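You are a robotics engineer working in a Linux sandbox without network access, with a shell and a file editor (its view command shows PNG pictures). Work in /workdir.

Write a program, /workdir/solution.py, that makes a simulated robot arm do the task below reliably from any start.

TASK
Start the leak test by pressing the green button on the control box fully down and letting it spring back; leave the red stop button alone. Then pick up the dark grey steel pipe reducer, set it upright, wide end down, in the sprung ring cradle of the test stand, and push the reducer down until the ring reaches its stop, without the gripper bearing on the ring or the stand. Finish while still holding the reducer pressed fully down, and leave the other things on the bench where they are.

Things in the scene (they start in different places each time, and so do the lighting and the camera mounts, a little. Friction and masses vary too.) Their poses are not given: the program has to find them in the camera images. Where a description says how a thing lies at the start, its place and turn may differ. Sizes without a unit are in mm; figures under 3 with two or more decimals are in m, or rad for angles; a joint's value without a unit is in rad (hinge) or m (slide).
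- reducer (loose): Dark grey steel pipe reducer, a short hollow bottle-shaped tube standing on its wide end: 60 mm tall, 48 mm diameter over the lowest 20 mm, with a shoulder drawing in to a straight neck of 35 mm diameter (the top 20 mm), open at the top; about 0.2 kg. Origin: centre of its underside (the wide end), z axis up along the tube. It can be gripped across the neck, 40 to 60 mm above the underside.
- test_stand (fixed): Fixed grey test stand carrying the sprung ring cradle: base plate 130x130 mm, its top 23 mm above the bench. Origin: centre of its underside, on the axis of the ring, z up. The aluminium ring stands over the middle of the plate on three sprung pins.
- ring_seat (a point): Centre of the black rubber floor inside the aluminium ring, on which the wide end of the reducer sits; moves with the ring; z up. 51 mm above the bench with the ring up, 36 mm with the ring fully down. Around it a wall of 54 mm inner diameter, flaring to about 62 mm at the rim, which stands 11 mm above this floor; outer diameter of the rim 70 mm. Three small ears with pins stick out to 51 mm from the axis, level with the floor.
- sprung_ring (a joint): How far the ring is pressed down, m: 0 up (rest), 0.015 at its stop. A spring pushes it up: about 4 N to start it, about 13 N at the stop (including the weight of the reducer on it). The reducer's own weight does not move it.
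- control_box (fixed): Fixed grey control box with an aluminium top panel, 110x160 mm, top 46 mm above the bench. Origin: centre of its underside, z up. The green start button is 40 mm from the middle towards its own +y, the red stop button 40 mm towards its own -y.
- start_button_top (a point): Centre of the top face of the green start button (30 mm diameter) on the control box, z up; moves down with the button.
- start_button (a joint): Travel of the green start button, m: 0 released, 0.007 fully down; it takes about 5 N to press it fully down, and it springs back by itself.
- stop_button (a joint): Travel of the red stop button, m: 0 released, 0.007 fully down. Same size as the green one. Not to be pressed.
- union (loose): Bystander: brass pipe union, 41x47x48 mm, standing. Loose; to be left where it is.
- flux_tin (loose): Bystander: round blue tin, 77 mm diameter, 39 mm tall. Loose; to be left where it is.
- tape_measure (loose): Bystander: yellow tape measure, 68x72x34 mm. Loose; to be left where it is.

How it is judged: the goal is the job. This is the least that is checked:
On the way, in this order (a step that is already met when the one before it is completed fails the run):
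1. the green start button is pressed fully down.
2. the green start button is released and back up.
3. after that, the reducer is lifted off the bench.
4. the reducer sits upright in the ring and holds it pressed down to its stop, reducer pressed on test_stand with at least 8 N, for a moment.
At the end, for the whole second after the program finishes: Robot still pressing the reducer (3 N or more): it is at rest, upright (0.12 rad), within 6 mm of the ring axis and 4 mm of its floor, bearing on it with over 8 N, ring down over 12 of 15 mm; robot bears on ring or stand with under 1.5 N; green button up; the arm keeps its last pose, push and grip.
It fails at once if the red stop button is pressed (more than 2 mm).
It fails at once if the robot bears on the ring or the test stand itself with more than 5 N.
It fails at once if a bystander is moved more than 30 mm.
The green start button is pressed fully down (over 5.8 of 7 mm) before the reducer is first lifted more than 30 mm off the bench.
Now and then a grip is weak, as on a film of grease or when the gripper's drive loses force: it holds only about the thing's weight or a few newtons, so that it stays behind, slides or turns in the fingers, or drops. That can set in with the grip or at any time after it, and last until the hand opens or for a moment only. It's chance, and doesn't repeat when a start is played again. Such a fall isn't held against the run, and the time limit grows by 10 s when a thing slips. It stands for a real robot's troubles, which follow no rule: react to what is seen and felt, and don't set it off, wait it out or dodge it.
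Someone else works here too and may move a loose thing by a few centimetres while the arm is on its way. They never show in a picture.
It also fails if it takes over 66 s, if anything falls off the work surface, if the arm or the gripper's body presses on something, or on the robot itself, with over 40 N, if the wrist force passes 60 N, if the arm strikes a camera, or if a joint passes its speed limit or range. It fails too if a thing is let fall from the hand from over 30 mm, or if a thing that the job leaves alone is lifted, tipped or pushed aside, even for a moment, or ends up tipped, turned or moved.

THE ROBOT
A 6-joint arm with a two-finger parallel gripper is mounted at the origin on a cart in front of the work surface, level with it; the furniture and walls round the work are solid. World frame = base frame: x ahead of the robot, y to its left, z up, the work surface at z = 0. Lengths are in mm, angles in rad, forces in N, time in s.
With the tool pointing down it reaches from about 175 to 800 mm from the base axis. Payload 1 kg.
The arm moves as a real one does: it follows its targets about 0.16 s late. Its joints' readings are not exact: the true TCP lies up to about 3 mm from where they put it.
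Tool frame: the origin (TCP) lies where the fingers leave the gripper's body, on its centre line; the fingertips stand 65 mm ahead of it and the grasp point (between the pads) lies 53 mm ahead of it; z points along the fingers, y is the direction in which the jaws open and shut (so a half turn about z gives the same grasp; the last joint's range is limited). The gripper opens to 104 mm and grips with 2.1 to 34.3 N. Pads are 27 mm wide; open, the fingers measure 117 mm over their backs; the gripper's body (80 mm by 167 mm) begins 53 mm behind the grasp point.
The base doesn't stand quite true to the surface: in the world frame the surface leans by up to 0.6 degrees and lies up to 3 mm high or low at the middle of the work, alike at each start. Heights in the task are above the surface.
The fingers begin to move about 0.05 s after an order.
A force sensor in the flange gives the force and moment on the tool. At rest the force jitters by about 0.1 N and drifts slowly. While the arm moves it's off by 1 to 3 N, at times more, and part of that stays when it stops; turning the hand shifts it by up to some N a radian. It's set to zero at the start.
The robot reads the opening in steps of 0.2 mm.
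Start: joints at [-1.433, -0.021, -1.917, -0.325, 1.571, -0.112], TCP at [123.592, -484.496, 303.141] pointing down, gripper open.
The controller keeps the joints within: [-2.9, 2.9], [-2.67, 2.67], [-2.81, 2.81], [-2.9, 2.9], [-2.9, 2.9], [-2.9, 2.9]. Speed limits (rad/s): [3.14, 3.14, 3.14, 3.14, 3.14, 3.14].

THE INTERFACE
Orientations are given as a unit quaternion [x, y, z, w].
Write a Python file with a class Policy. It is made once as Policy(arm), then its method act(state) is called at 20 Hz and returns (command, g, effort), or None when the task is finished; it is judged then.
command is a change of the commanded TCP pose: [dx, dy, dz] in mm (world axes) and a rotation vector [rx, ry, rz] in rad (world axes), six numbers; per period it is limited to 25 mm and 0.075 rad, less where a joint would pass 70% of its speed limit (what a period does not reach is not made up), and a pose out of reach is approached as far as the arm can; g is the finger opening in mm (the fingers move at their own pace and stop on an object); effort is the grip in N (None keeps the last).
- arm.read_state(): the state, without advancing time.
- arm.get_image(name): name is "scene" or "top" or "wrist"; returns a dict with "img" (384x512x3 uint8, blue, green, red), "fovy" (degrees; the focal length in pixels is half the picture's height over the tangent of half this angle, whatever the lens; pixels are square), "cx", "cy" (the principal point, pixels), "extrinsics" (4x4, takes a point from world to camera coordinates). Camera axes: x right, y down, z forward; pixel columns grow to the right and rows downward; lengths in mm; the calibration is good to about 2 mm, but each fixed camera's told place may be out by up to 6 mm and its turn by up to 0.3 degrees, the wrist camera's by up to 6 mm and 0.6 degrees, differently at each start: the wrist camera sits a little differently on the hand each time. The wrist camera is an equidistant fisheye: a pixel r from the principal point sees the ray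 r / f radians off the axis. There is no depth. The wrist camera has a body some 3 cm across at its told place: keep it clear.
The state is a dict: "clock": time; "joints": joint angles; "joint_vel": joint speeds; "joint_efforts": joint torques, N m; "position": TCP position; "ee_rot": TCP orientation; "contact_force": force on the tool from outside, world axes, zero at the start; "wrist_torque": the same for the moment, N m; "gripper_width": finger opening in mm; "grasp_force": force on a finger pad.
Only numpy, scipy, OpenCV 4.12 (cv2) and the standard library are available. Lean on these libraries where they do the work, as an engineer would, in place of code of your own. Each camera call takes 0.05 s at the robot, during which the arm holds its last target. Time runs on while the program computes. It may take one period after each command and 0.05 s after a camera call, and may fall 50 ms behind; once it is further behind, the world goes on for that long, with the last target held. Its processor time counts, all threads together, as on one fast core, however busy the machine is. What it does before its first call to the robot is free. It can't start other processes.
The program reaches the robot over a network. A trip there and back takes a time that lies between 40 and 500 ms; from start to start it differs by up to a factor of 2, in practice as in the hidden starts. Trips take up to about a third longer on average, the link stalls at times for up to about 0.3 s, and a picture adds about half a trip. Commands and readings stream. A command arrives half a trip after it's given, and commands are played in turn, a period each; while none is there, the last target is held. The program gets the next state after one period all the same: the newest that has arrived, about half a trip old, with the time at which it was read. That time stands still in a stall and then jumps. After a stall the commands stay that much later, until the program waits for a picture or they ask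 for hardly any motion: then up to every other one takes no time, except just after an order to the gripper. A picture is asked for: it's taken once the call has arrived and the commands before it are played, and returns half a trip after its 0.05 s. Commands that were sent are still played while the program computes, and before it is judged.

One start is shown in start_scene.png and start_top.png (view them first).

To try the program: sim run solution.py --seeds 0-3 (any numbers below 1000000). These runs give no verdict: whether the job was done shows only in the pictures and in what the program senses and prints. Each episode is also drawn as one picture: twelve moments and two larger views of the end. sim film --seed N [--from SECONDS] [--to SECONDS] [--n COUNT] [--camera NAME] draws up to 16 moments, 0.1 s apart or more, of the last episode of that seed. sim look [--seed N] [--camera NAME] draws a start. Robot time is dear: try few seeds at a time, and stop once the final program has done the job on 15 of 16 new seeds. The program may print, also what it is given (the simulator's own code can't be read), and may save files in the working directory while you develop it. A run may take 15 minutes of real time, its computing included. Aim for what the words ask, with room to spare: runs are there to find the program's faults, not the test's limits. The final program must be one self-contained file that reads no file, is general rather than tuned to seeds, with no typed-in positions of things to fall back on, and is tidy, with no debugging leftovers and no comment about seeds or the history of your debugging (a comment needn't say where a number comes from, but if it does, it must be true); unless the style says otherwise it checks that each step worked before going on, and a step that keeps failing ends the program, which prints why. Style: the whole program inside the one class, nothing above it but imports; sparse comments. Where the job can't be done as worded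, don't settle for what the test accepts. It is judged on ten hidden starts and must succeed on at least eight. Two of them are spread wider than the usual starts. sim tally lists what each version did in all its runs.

View /workdir/start_scene.png

View /workdir/start_top.png

```bash
cd /workdir; ls -la; sim --help; sim run --help; sim look --help; sim film --help; nproc; python3 -V
```

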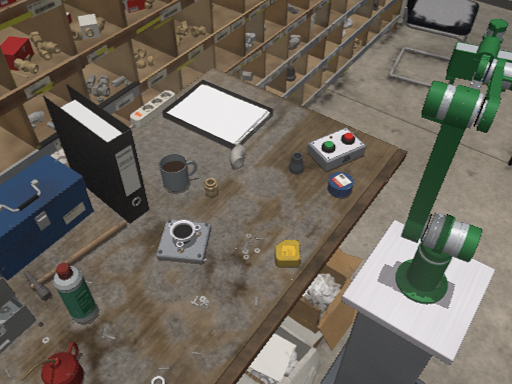

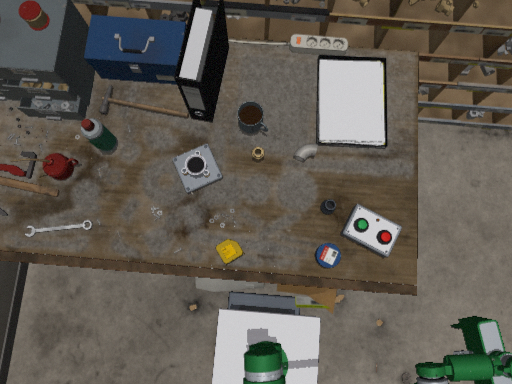

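```text
total 656
drwxr-xr-x  3 agent agent   4096 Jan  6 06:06 .
drwxr-xr-x 23 root  root    4096 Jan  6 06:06 ..
drwxr-xr-x  2 agent agent   4096 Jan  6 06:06 pics
-rw-r--r--  1 agent agent 332078 Jan  1  1970 start_scene.png
-rw-r--r--  1 agent agent 320187 Jan  1  1970 start_top.png
usage: sim [-h] {run,look,film,tally} ...

positional arguments:
  {run,look,film,tally}

options:
  -h, --help            show this help message and exit
usage: sim run [-h] [--seeds SEEDS] [--film] program

positional arguments:
  program

options:
  -h, --help     show this help message and exit
  --seeds SEEDS
  --film
usage: sim look [-h] [--seed SEED] [--camera CAMERA]

options:
  -h, --help       show this help message and exit
  --seed SEED
  --camera CAMERA
usage: sim film [-h] [--seed SEED] [--from START] [--to STOP] [--n N]
                [--camera CAMERA]

options:
  -h, --help       show this help message and exit
  --seed SEED
  --from START
  --to STOP
  --n N
  --camera CAMERA
4
Python 3.13.15
```

```bash
cd /workdir; for s in 1 2 3 4 5 6; do sim look --seed $s --camera top; done; sim look --seed 1 --camera wrist; sim look --seed 1;  ls pics
```

```text
picture: /workdir/pics/look_1.png
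picture: /workdir/pics/look_2.png
picture: /workdir/pics/look_3.png
picture: /workdir/pics/look_4.png
picture: /workdir/pics/look_5.png
picture: /workdir/pics/look_6.png
picture: /workdir/pics/look_7.png
picture: /workdir/pics/look_8.png
look_1.png
look_2.png
look_3.png
look_4.png
look_5.png
look_6.png
look_7.png
look_8.png
```

```bash
cd /workdir; python3 -c "
import cv2,numpy as np
I=[cv2.imread(f'pics/look_{i}.png') for i in range(1,9)]
print([i.shape for i in I])
cv2.imwrite('m.png',np.vstack([np.hstack(I[:3]),np.hstack(I[3:6]),np.hstack(I[6:8]+[I[0]*0])]))"
```

View /workdir/m.png

```text
[(384, 512, 3), (384, 512, 3), (384, 512, 3), (384, 512, 3), (384, 512, 3), (384, 512, 3), (384, 512, 3), (384, 512, 3)]
```

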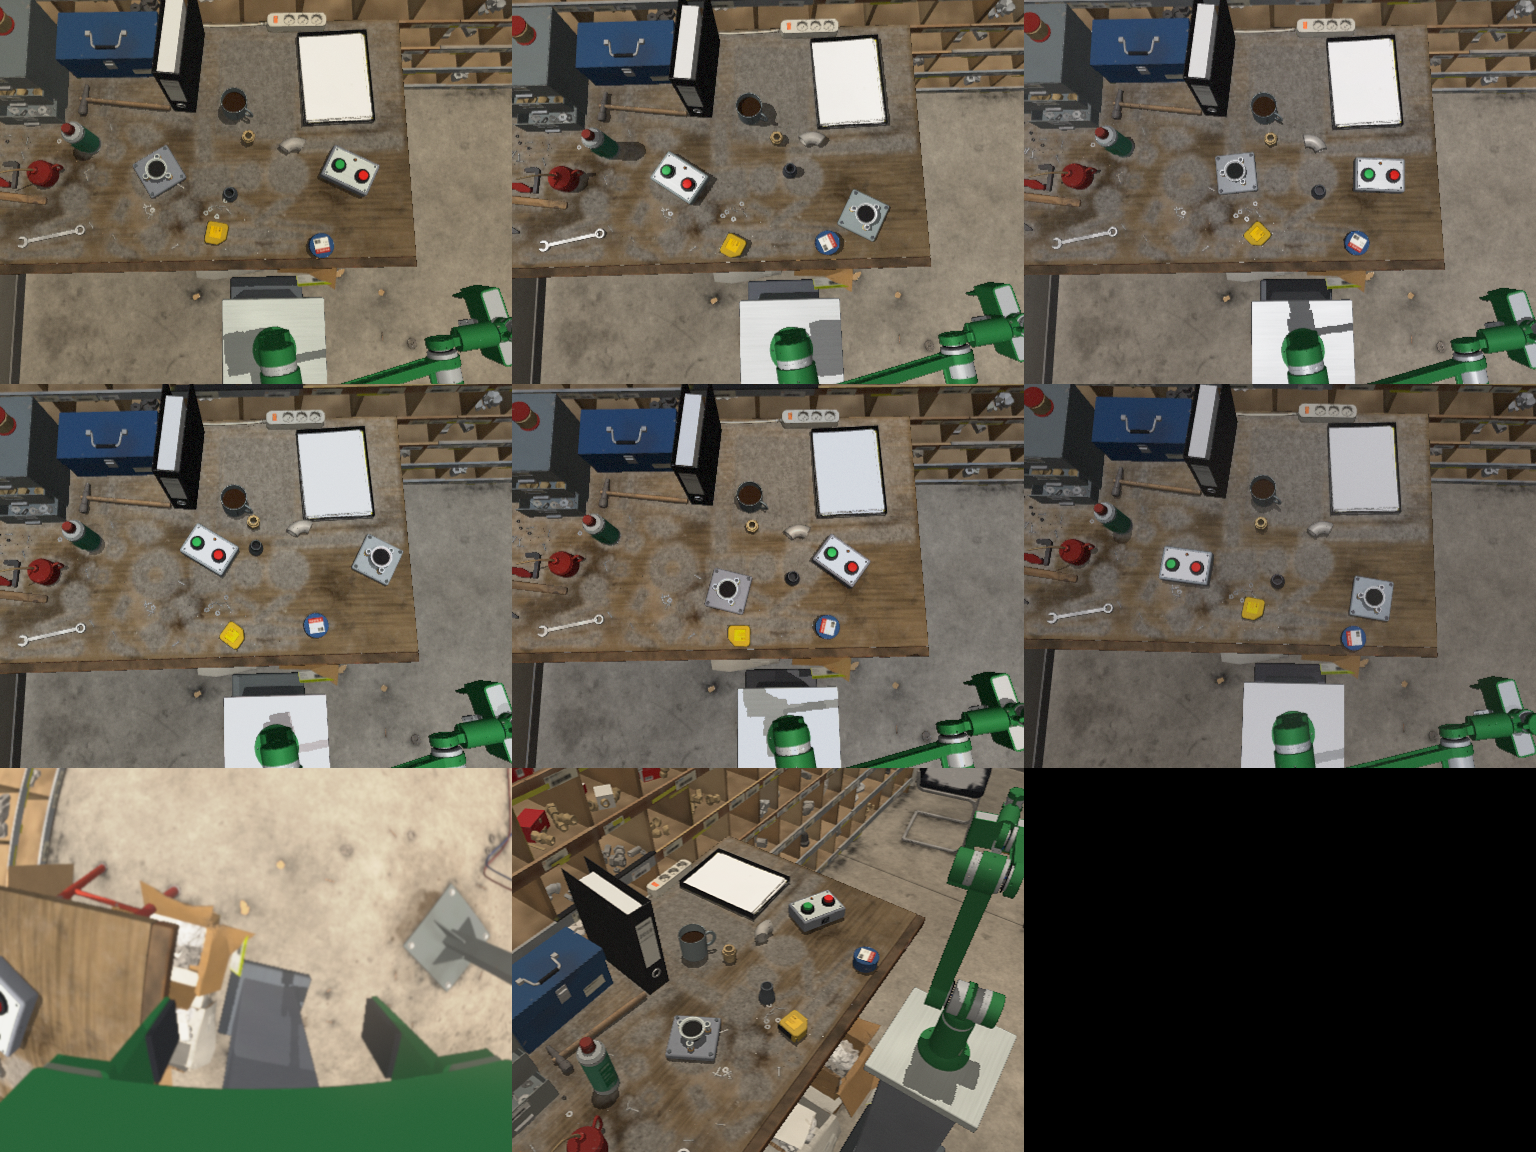

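```bash
cd /workdir; mkdir -p d; cat > probe.py <<'E'
import numpy as np, pickle, time, os
class Policy:
    def __init__(s, arm):
        s.arm=arm
    def act(s, st):
        np.set_printoptions(precision=3,suppress=True)
        print(st)
        D={}
        for n in ('top','scene','wrist'):
            D[n]=s.arm.get_image(n); print(n,{k:v for k,v in D[n].items() if k!='img'}, s.arm.read_state()['clock'])
        D['st']=st
        pickle.dump(D,open('/workdir/d/start%d.pkl'%len(os.listdir('/workdir/d')),'wb'))
        return None
E
sim run probe.py --seeds 0-2; ls d
```

```text
seed 0: ran (2.03 s)
  peaks (forces smoothed over 0.04 s; joint_speed as a share of its limit): {'wrist_N': 0.27, 'joint_speed': 0.0}
  printed:
    {'clock': 0.0, 'joints': array([-1.435, -0.019, -1.92 , -0.32 ,  1.571, -0.112]), 'joint_vel': array([ 0.   , -0.002,  0.003, -0.01 , -0.001,  0.   ]), 'joint_efforts': array([ 0.045, -8.455,  9.067, -1.834, -0.007,  0.012]), 'position': array([ 122.423, -483.194,  299.715]), 'ee_rot': array([ 0.789, -0.614, -0.004, -0.004]), 'contact_force': array([0., 0., 0.]), 'wrist_torque': array([-0.   , -0.001,  0.001]), 'grasp_force': 0.0, 'gripper_width': 103.66799999999999}
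    top {'fovy': 48.721624022691486, 'cx': 257.620278862355, 'cy': 186.26398937384096, 'extrinsics': array([[   0.003,   -1.   ,    0.011,   63.817],
           [  -0.985,   -0.004,   -0.173,  528.093],
           [   0.173,   -0.01 ,   -0.985, 1292.408],
           [   0.   ,    0.   ,    0.   ,    1.   ]])} 0.1833
    scene {'fovy': 42.76687581782732, 'cx': 252.94303321848412, 'cy': 193.36736547041252, 'extrinsics': array([[  -0.844,   -0.537,   -0.013,  432.887],
           [  -0.39 ,    0.629,   -0.672,  210.774],
           [   0.369,   -0.562,   -0.74 , 1301.931],
           [   0.   ,    0.   ,    0.   ,    1.   ]])} 0.425
    wrist {'fovy': 64.975307246031, 'cx': 259.91986136614065, 'cy': 191.32281888490837, 'extrinsics': array([[ -0.969,  -0.245,  -0.001,  10.36 ],
           [ -0.235,   0.929,   0.285, 439.992],
           [ -0.069,   0.277,  -0.958, 529.794],
           [  0.   ,   0.   ,   0.   ,   1.   ]])} 0.6667
seed 1: ran (1.91 s)
  peaks (forces smoothed over 0.04 s; joint_speed as a share of its limit): {'wrist_N': 0.27, 'joint_speed': 0.0}
  printed:
    {'clock': 0.0, 'joints': array([-1.435, -0.019, -1.92 , -0.32 ,  1.571, -0.112]), 'joint_vel': array([-0.   , -0.001,  0.003, -0.01 ,  0.001,  0.001]), 'joint_efforts': array([ 0.052, -8.494,  9.081, -1.83 ,  0.026,  0.027]), 'position': array([ 122.426, -483.193,  299.711]), 'ee_rot': array([ 0.789, -0.614, -0.004, -0.004]), 'contact_force': array([0., 0., 0.]), 'wrist_torque': array([0.014, 0.009, 0.005]), 'grasp_force': 0.0, 'gripper_width': 103.66799999999999}
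    top {'fovy': 48.721624022691486, 'cx': 257.620278862355, 'cy': 186.26398937384096, 'extrinsics': array([[  -0.019,   -1.   ,    0.013,   57.436],
           [  -0.989,    0.017,   -0.149,  494.155],
           [   0.149,   -0.015,   -0.989, 1300.811],
           [   0.   ,    0.   ,    0.   ,    1.   ]])} 0.15
    scene {'fovy': 42.76687581782732, 'cx': 252.94303321848412, 'cy': 193.36736547041252, 'extrinsics': array([[  -0.816,   -0.577,    0.   ,  476.559],
           [  -0.427,    0.604,   -0.673,  228.613],
           [   0.388,   -0.549,   -0.74 , 1297.385],
           [   0.   ,    0.   ,    0.   ,    1.   ]])} 0.3583
    wrist {'fovy': 64.975307246031, 'cx': 259.91986136614065, 'cy': 191.32281888490837, 'extrinsics': array([[ -0.969,  -0.245,  -0.001,  10.361],
           [ -0.235,   0.929,   0.285, 439.945],
           [ -0.069,   0.277,  -0.958, 529.802],
           [  0.   ,   0.   ,   0.   ,   1.   ]])} 0.5583
seed 2: ran (1.89 s)
  peaks (forces smoothed over 0.04 s; joint_speed as a share of its limit): {'wrist_N': 0.27, 'joint_speed': 0.0}
  printed:
    {'clock': 0.0, 'joints': array([-1.435, -0.019, -1.92 , -0.32 ,  1.571, -0.112]), 'joint_vel': array([-0.   , -0.002,  0.004, -0.009,  0.   , -0.   ]), 'joint_efforts': array([ 0.045, -8.519,  9.066, -1.835, -0.004, -0.021]), 'position': array([ 122.428, -483.192,  299.712]), 'ee_rot': array([ 0.789, -0.614, -0.004, -0.004]), 'contact_force': array([0., 0., 0.]), 'wrist_torque': array([-0.   ,  0.002,  0.002]), 'grasp_force': 0.0, 'gripper_width': 103.66799999999999}
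    top {'fovy': 48.721624022691486, 'cx': 257.620278862355, 'cy': 186.26398937384096, 'extrinsics': array([[  -0.029,   -1.   ,    0.001,   68.422],
           [  -0.985,    0.028,   -0.169,  510.628],
           [   0.169,   -0.006,   -0.986, 1320.89 ],
           [   0.   ,    0.   ,    0.   ,    1.   ]])} 0.15
    scene {'fovy': 42.76687581782732, 'cx': 252.94303321848412, 'cy': 193.36736547041252, 'extrinsics': array([[  -0.821,   -0.57 ,    0.005,  437.376],
           [  -0.425,    0.607,   -0.671,  230.54 ],
           [   0.38 ,   -0.553,   -0.742, 1304.423],
           [   0.   ,    0.   ,    0.   ,    1.   ]])} 0.3417
    wrist {'fovy': 64.975307246031, 'cx': 259.91986136614065, 'cy': 191.32281888490837, 'extrinsics': array([[ -0.969,  -0.245,  -0.001,  10.356],
           [ -0.235,   0.929,   0.285, 439.969],
           [ -0.069,   0.277,  -0.958, 529.797],
           [  0.   ,   0.   ,   0.   ,   1.   ]])} 0.5417
3 run
start0.pkl
start1.pkl
start2.pkl
```

```bash
cd /workdir; cat > a.py <<'E'
import pickle,numpy as np,cv2
from scipy.spatial.transform import Rotation as R
np.set_printoptions(precision=3,suppress=True)
for i in range(3):
    D=pickle.load(open(f'd/start{i}.pkl','rb'));st=D['st']
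    T=np.eye(4);T[:3,:3]=R.from_quat(st['ee_rot']).as_matrix();T[:3,3]=st['position']
    print(np.linalg.inv(T)@np.linalg.inv(D['wrist']['extrinsics']))
print(T)
for n in('top','scene'):print(np.linalg.inv(D[n]['extrinsics'])[:3,3])
D=pickle.load(open(f'd/start0.pkl','rb'))
cv2.imwrite('m.png',np.vstack([cv2.resize(D[n]['img'][100:280,140:420],None,fx=4,fy=4,interpolation=cv2.INTER_CUBIC) for n in('top','scene')]))
E
python3 a.py
```

View /workdir/m.png

```text
[[  0.     -0.961  -0.276  73.528]
 [  1.     -0.      0.001  -9.939]
 [ -0.001  -0.276   0.961 -83.277]
 [  0.      0.      0.      1.   ]]
[[  0.     -0.961  -0.276  73.533]
 [  1.     -0.      0.001  -9.934]
 [ -0.001  -0.276   0.961 -83.289]
 [  0.      0.      0.      1.   ]]
[[  0.     -0.961  -0.276  73.535]
 [  1.     -0.      0.001  -9.945]
 [ -0.001  -0.276   0.961 -83.305]
 [  0.      0.      0.      1.   ]]
[[   0.245   -0.969   -0.001  122.423]
 [  -0.969   -0.245    0.01  -483.194]
 [  -0.01    -0.002   -1.     299.715]
 [   0.       0.       0.       1.   ]]
[ 295.736   79.623 1363.625]
[ -33.178  831.205 1111.234]
```

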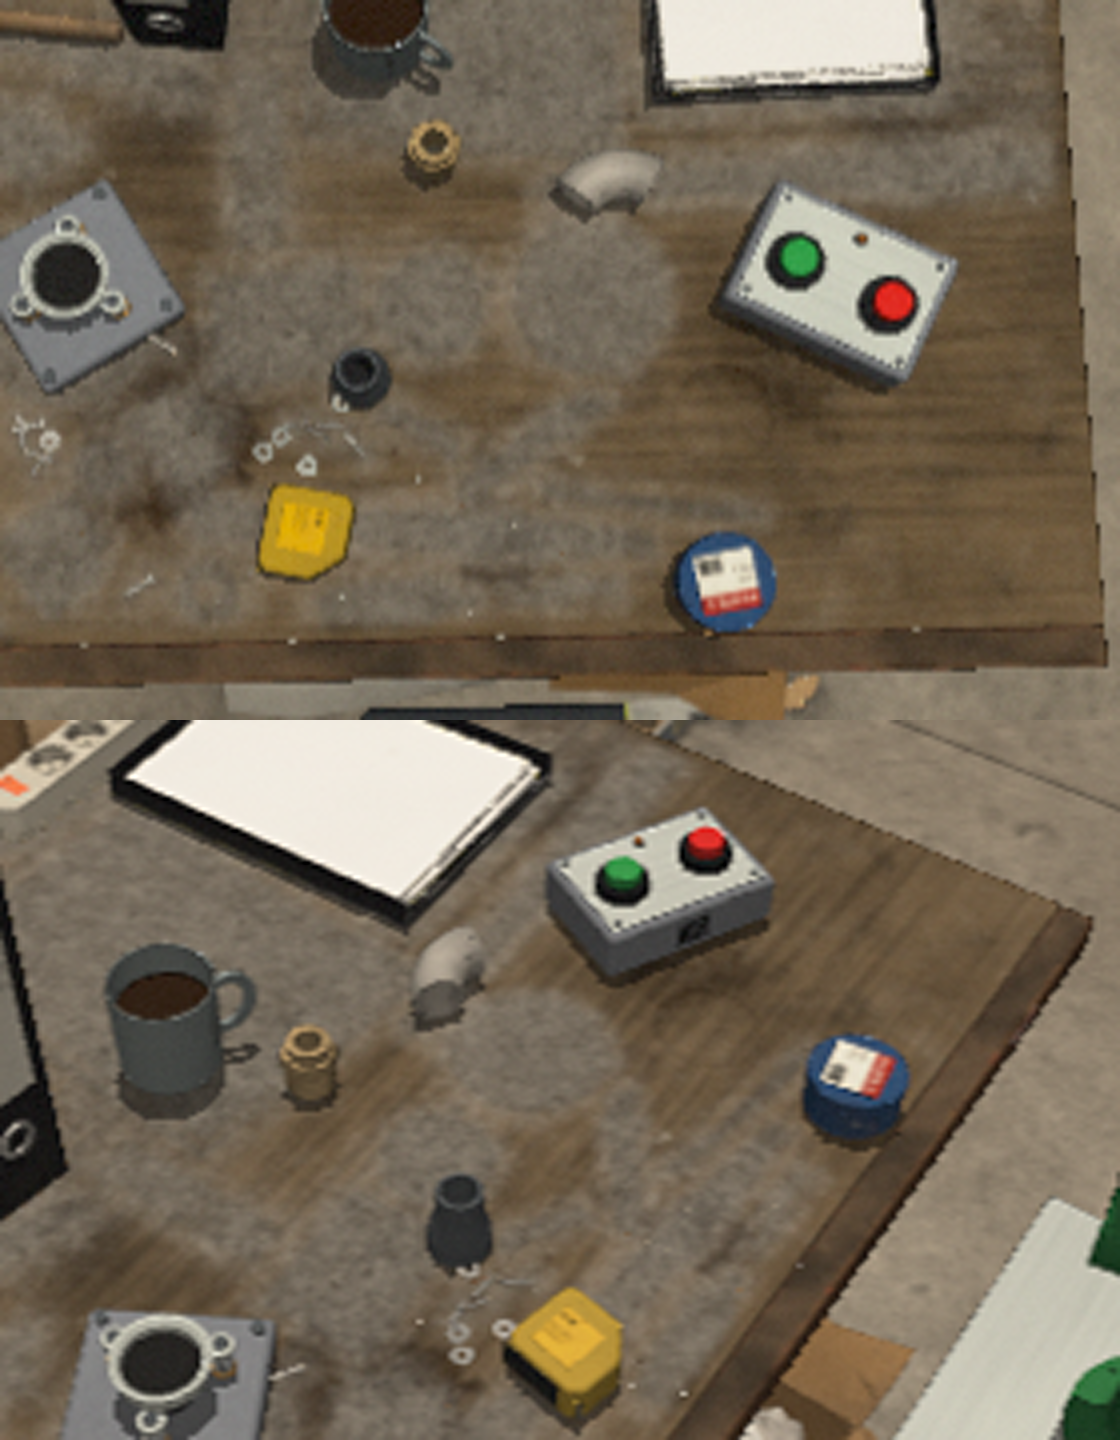

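```bash
cd /workdir; cat > base.py <<'E'
import cv2
import numpy as np
from scipy.optimize import least_squares
from scipy.spatial.transform import Rotation, Slerp


class Policy:
    DT = 0.05
    TIP = 65.0
    PROFILE = ((0.0, 24.0), (20.0, 24.0), (40.0, 17.5), (60.0, 17.5))

    def __init__(self, arm):
        self.arm = arm
        self.state = None
        self.opening, self.effort = 104.0, 30.0
        self.script = self.run()
        cv2.setNumThreads(1)

    def act(self, state):
        if self.state is None:
            self.pos = np.array(state["position"], float)
            self.rot = Rotation.from_quat(state["ee_rot"])
        self.state = state
        try:
            return next(self.script), self.opening, self.effort
        except StopIteration:
            return None

    def step(self, pos, rot):
        command = np.r_[pos - self.pos, (rot * self.rot.inv()).as_rotvec()]
        self.pos, self.rot = np.array(pos, float), rot
        return command

    def wait(self, t):
        for _ in range(round(t / self.DT)):
            yield np.zeros(6)

    @staticmethod
    def down(yaw):
        return Rotation.from_euler("xz", [np.pi, yaw])

    def move(self, pos, rot=None, speed=350.0):
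        rot = self.rot if rot is None else rot
        polar = lambda p: np.array([np.hypot(p[0], p[1]), np.arctan2(p[1], p[0]), p[2]])
        a, b = polar(self.pos), polar(pos)
        length = np.linalg.norm((b - a) * [1, max(a[0], b[0]), 1])
        angle = (rot * self.rot.inv()).magnitude()
        t = max(1.3 * length / speed, np.sqrt(length / 250), 1.3 * angle / 1.2, 0.1)
        turn = Slerp([0, 1], Rotation.concatenate([self.rot, rot]))
        n = int(np.ceil(t / self.DT))
        v = np.minimum(1, np.minimum(np.arange(n) + 0.5, n - 0.5 - np.arange(n)) / (0.23 * n))
        for s in np.minimum(np.cumsum(v) / v.sum(), 1):
            r, az, z = a + s * (b - a)
            yield self.step(np.array([r * np.cos(az), r * np.sin(az), z]), turn(s))

    def shoot(self, name):
        view = dict(self.arm.get_image(name))
        view["f"] = view["img"].shape[0] / 2 / np.tan(np.radians(view["fovy"]) / 2)
        view["fisheye"] = name == "wrist"
        return view

    @staticmethod
    def project(view, points):
        e = view["extrinsics"]
        c = points @ e[:3, :3].T + e[:3, 3]
        if view["fisheye"]:
            r = np.hypot(c[..., 0], c[..., 1]) + 1e-9
            scale = np.arctan2(r, c[..., 2]) / r
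        else:
            scale = 1 / c[..., 2]
        return c[..., :2] * (view["f"] * scale)[..., None] + [view["cx"], view["cy"]]

    def plan_view(self, view, z, centre=(470.0, 0.0), half=(330, 620), cell=2.5):
        xs, ys = (c + np.arange(-h, h + cell / 2, cell) for c, h in zip(centre, half))
        grid = np.stack(np.broadcast_arrays(xs[:, None], ys[None, :], z), -1)
        uv = self.project(view, grid).astype(np.float32)
        return cv2.remap(view["img"], uv, None, cv2.INTER_LINEAR, borderMode=cv2.BORDER_REPLICATE), grid

    def find_buttons(self, top):
        img, grid = self.plan_view(top, 65.0)
        b, g, r = cv2.split(img.astype(np.float32))
        def blobs(mask):
            _, _, stats, centres = cv2.connectedComponentsWithStats(mask.astype(np.uint8))
            return [(u, v) for (u, v), area in zip(centres[1:], stats[1:, 4]) if 50 < area < 260]
        best = None
        for p in blobs((g > 1.4 * r) & (g > 1.25 * b) & (g > 55)):
            for q in blobs((r > 2 * g) & (r > 2 * b) & (r > 75)):
                miss = abs(np.hypot(p[0] - q[0], p[1] - q[1]) * 2.5 - 80)
                panel = img[round((p[1] + q[1]) / 2), round((p[0] + q[0]) / 2)].min()
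                if miss < 10 and (best is None or panel > best[0]):
                    best = panel, [grid[0, 0] + [2.5 * v, 2.5 * u, 0] for u, v in (p, q)]
        return best[1]

    def find_ring(self, top):
        img, grid = self.plan_view(top, 57.0)
        r = 2.5 * np.hypot(*np.mgrid[-17:18, -17:18])
        template = np.interp(r, [24, 29, 35, 39], [0, 1, 1, 0.6]).astype(np.float32)
        score = cv2.matchTemplate(img.max(2).astype(np.float32), template, cv2.TM_CCOEFF_NORMED)
        _, peak, _, (u, v) = cv2.minMaxLoc(score)
        return grid[v + 17, u + 17], peak

    def find_reducer(self, top, scene, avoid):
        img, grid = self.plan_view(top, 30.0)
        v = np.log(img.max(2) + 10.0).astype(np.float32)
        s = cv2.GaussianBlur(v,(0,0),12)-cv2.GaussianBlur(v,(0,0),4)
        out=[]
        ok=(s==cv2.dilate(s,np.ones((15,15))))&(s>0.1)
        for p,r in avoid: ok&=np.linalg.norm(grid[...,:2]-p[:2],axis=-1)>r
        rad=np.hypot(grid[...,0],grid[...,1])
        ok&=(rad>200)&(rad<700)&(grid[...,0]>220)
        for p,sc in zip(grid[ok],s[ok]):
            u=self.project(scene,p).round().astype(int)
            if not(3<u[0]<508 and 3<u[1]<380):continue
            out.append((sc,p,scene['img'][u[1]-2:u[1]+3,u[0]-2:u[0]+3].mean((0,1))))
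        return sorted(out,key=lambda a:-a[0])
E
cat > a.py <<'E'
import pickle,numpy as np,cv2
from base import Policy
np.set_printoptions(precision=1,suppress=True)
class A:
    def get_image(s,n):return D[n]
Policy.run=lambda s:None
for i in range(3):
    D=pickle.load(open(f'd/start{i}.pkl','rb'));P=Policy(A())
    t,s=P.shoot('top'),P.shoot('scene')
    b=P.find_buttons(t);r=P.find_ring(t);print(b,r,P.find_buttons(s),P.find_ring(s))
    for o in P.find_reducer(t,s,[(b[0],60),(b[1],60),(r[0],70)])[:6]:print('  ',o)
E
python3 a.py
```

```text
[array([ 557.2, -207.8,   65. ]), array([ 521.6, -279.5,   65. ])] (array([555., 365.,  57.]), 0.9067977070808411) [array([ 561.9, -205.7,   65. ]), array([ 525.7, -276.1,   65. ])] (array([560., 365.,  57.]), 0.8339307904243469)
   (np.float32(0.57407236), array([477.5, 137.5,  30. ]), array([47. , 47.1, 46.2]))
   (np.float32(0.3441968), array([ 510., -170.,   30.]), array([60.4, 61.2, 62.5]))
   (np.float32(0.33471823), array([ 482.5, -227.5,   30. ]), array([54.6, 56.4, 58.3]))
   (np.float32(0.28220415), array([ 295., -105.,   30.]), array([53.4, 42.1, 35.1]))
   (np.float32(0.26723433), array([ 262.5, -120. ,   30. ]), array([46.9, 62.4, 78. ]))
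   (np.float32(0.22742462), array([ 255. , -282.5,   30. ]), array([47.7, 62.8, 77.7]))
[array([571.5, 382.4,  65. ]), array([525.7, 316.4,  65. ])] (array([ 415., -245.,   57.]), 0.9092758893966675) [array([558.3, 393.8,  65. ]), array([513.9, 328.4,  65. ])] (array([ 407.5, -230. ,   57. ]), 0.775653600692749)
   (np.float32(0.65894556), array([570., -15.,  30.]), array([58.4, 54.9, 53.9]))
   (np.float32(0.28451347), array([665.,   0.,  30.]), array([ 93. , 101.1, 108.4]))
   (np.float32(0.2640915), array([320., 130.,  30.]), array([ 86.5,  99.4, 111.6]))
   (np.float32(0.26291466), array([ 337.5, -167.5,   30. ]), array([51.8, 68. , 81.3]))
   (np.float32(0.2516284), array([ 660. , -132.5,   30. ]), array([ 76.8,  91.3, 103.8]))
   (np.float32(0.2427969), array([272.5, 155. ,  30. ]), array([75.8, 87.8, 98.4]))
[array([582.3, 313.2,  65. ]), array([591.9, 233.8,  65. ])] (array([ 520., -280.,   57.]), 0.9196178913116455) [array([567. , 317.2,  65. ]), array([575.9, 238.1,  65. ])] (array([565. , 317.5,  57. ]), 0.7892793416976929)
   (np.float32(0.48804235), array([565. , 132.5,  30. ]), array([61.6, 61.9, 63.2]))
   (np.float32(0.25091267), array([530. , 267.5,  30. ]), array([104.3, 103.9, 102.2]))
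   (np.float32(0.23680115), array([262.5, 107.5,  30. ]), array([ 73.2,  89.1, 101.6]))
   (np.float32(0.23060703), array([ 257.5, -295. ,   30. ]), array([58. , 75.3, 90.6]))
   (np.float32(0.22894096), array([270. , 152.5,  30. ]), array([ 81.5,  92.8, 102.2]))
   (np.float32(0.22786951), array([ 460. , -212.5,   30. ]), array([109.5, 109.6, 106.7]))
```

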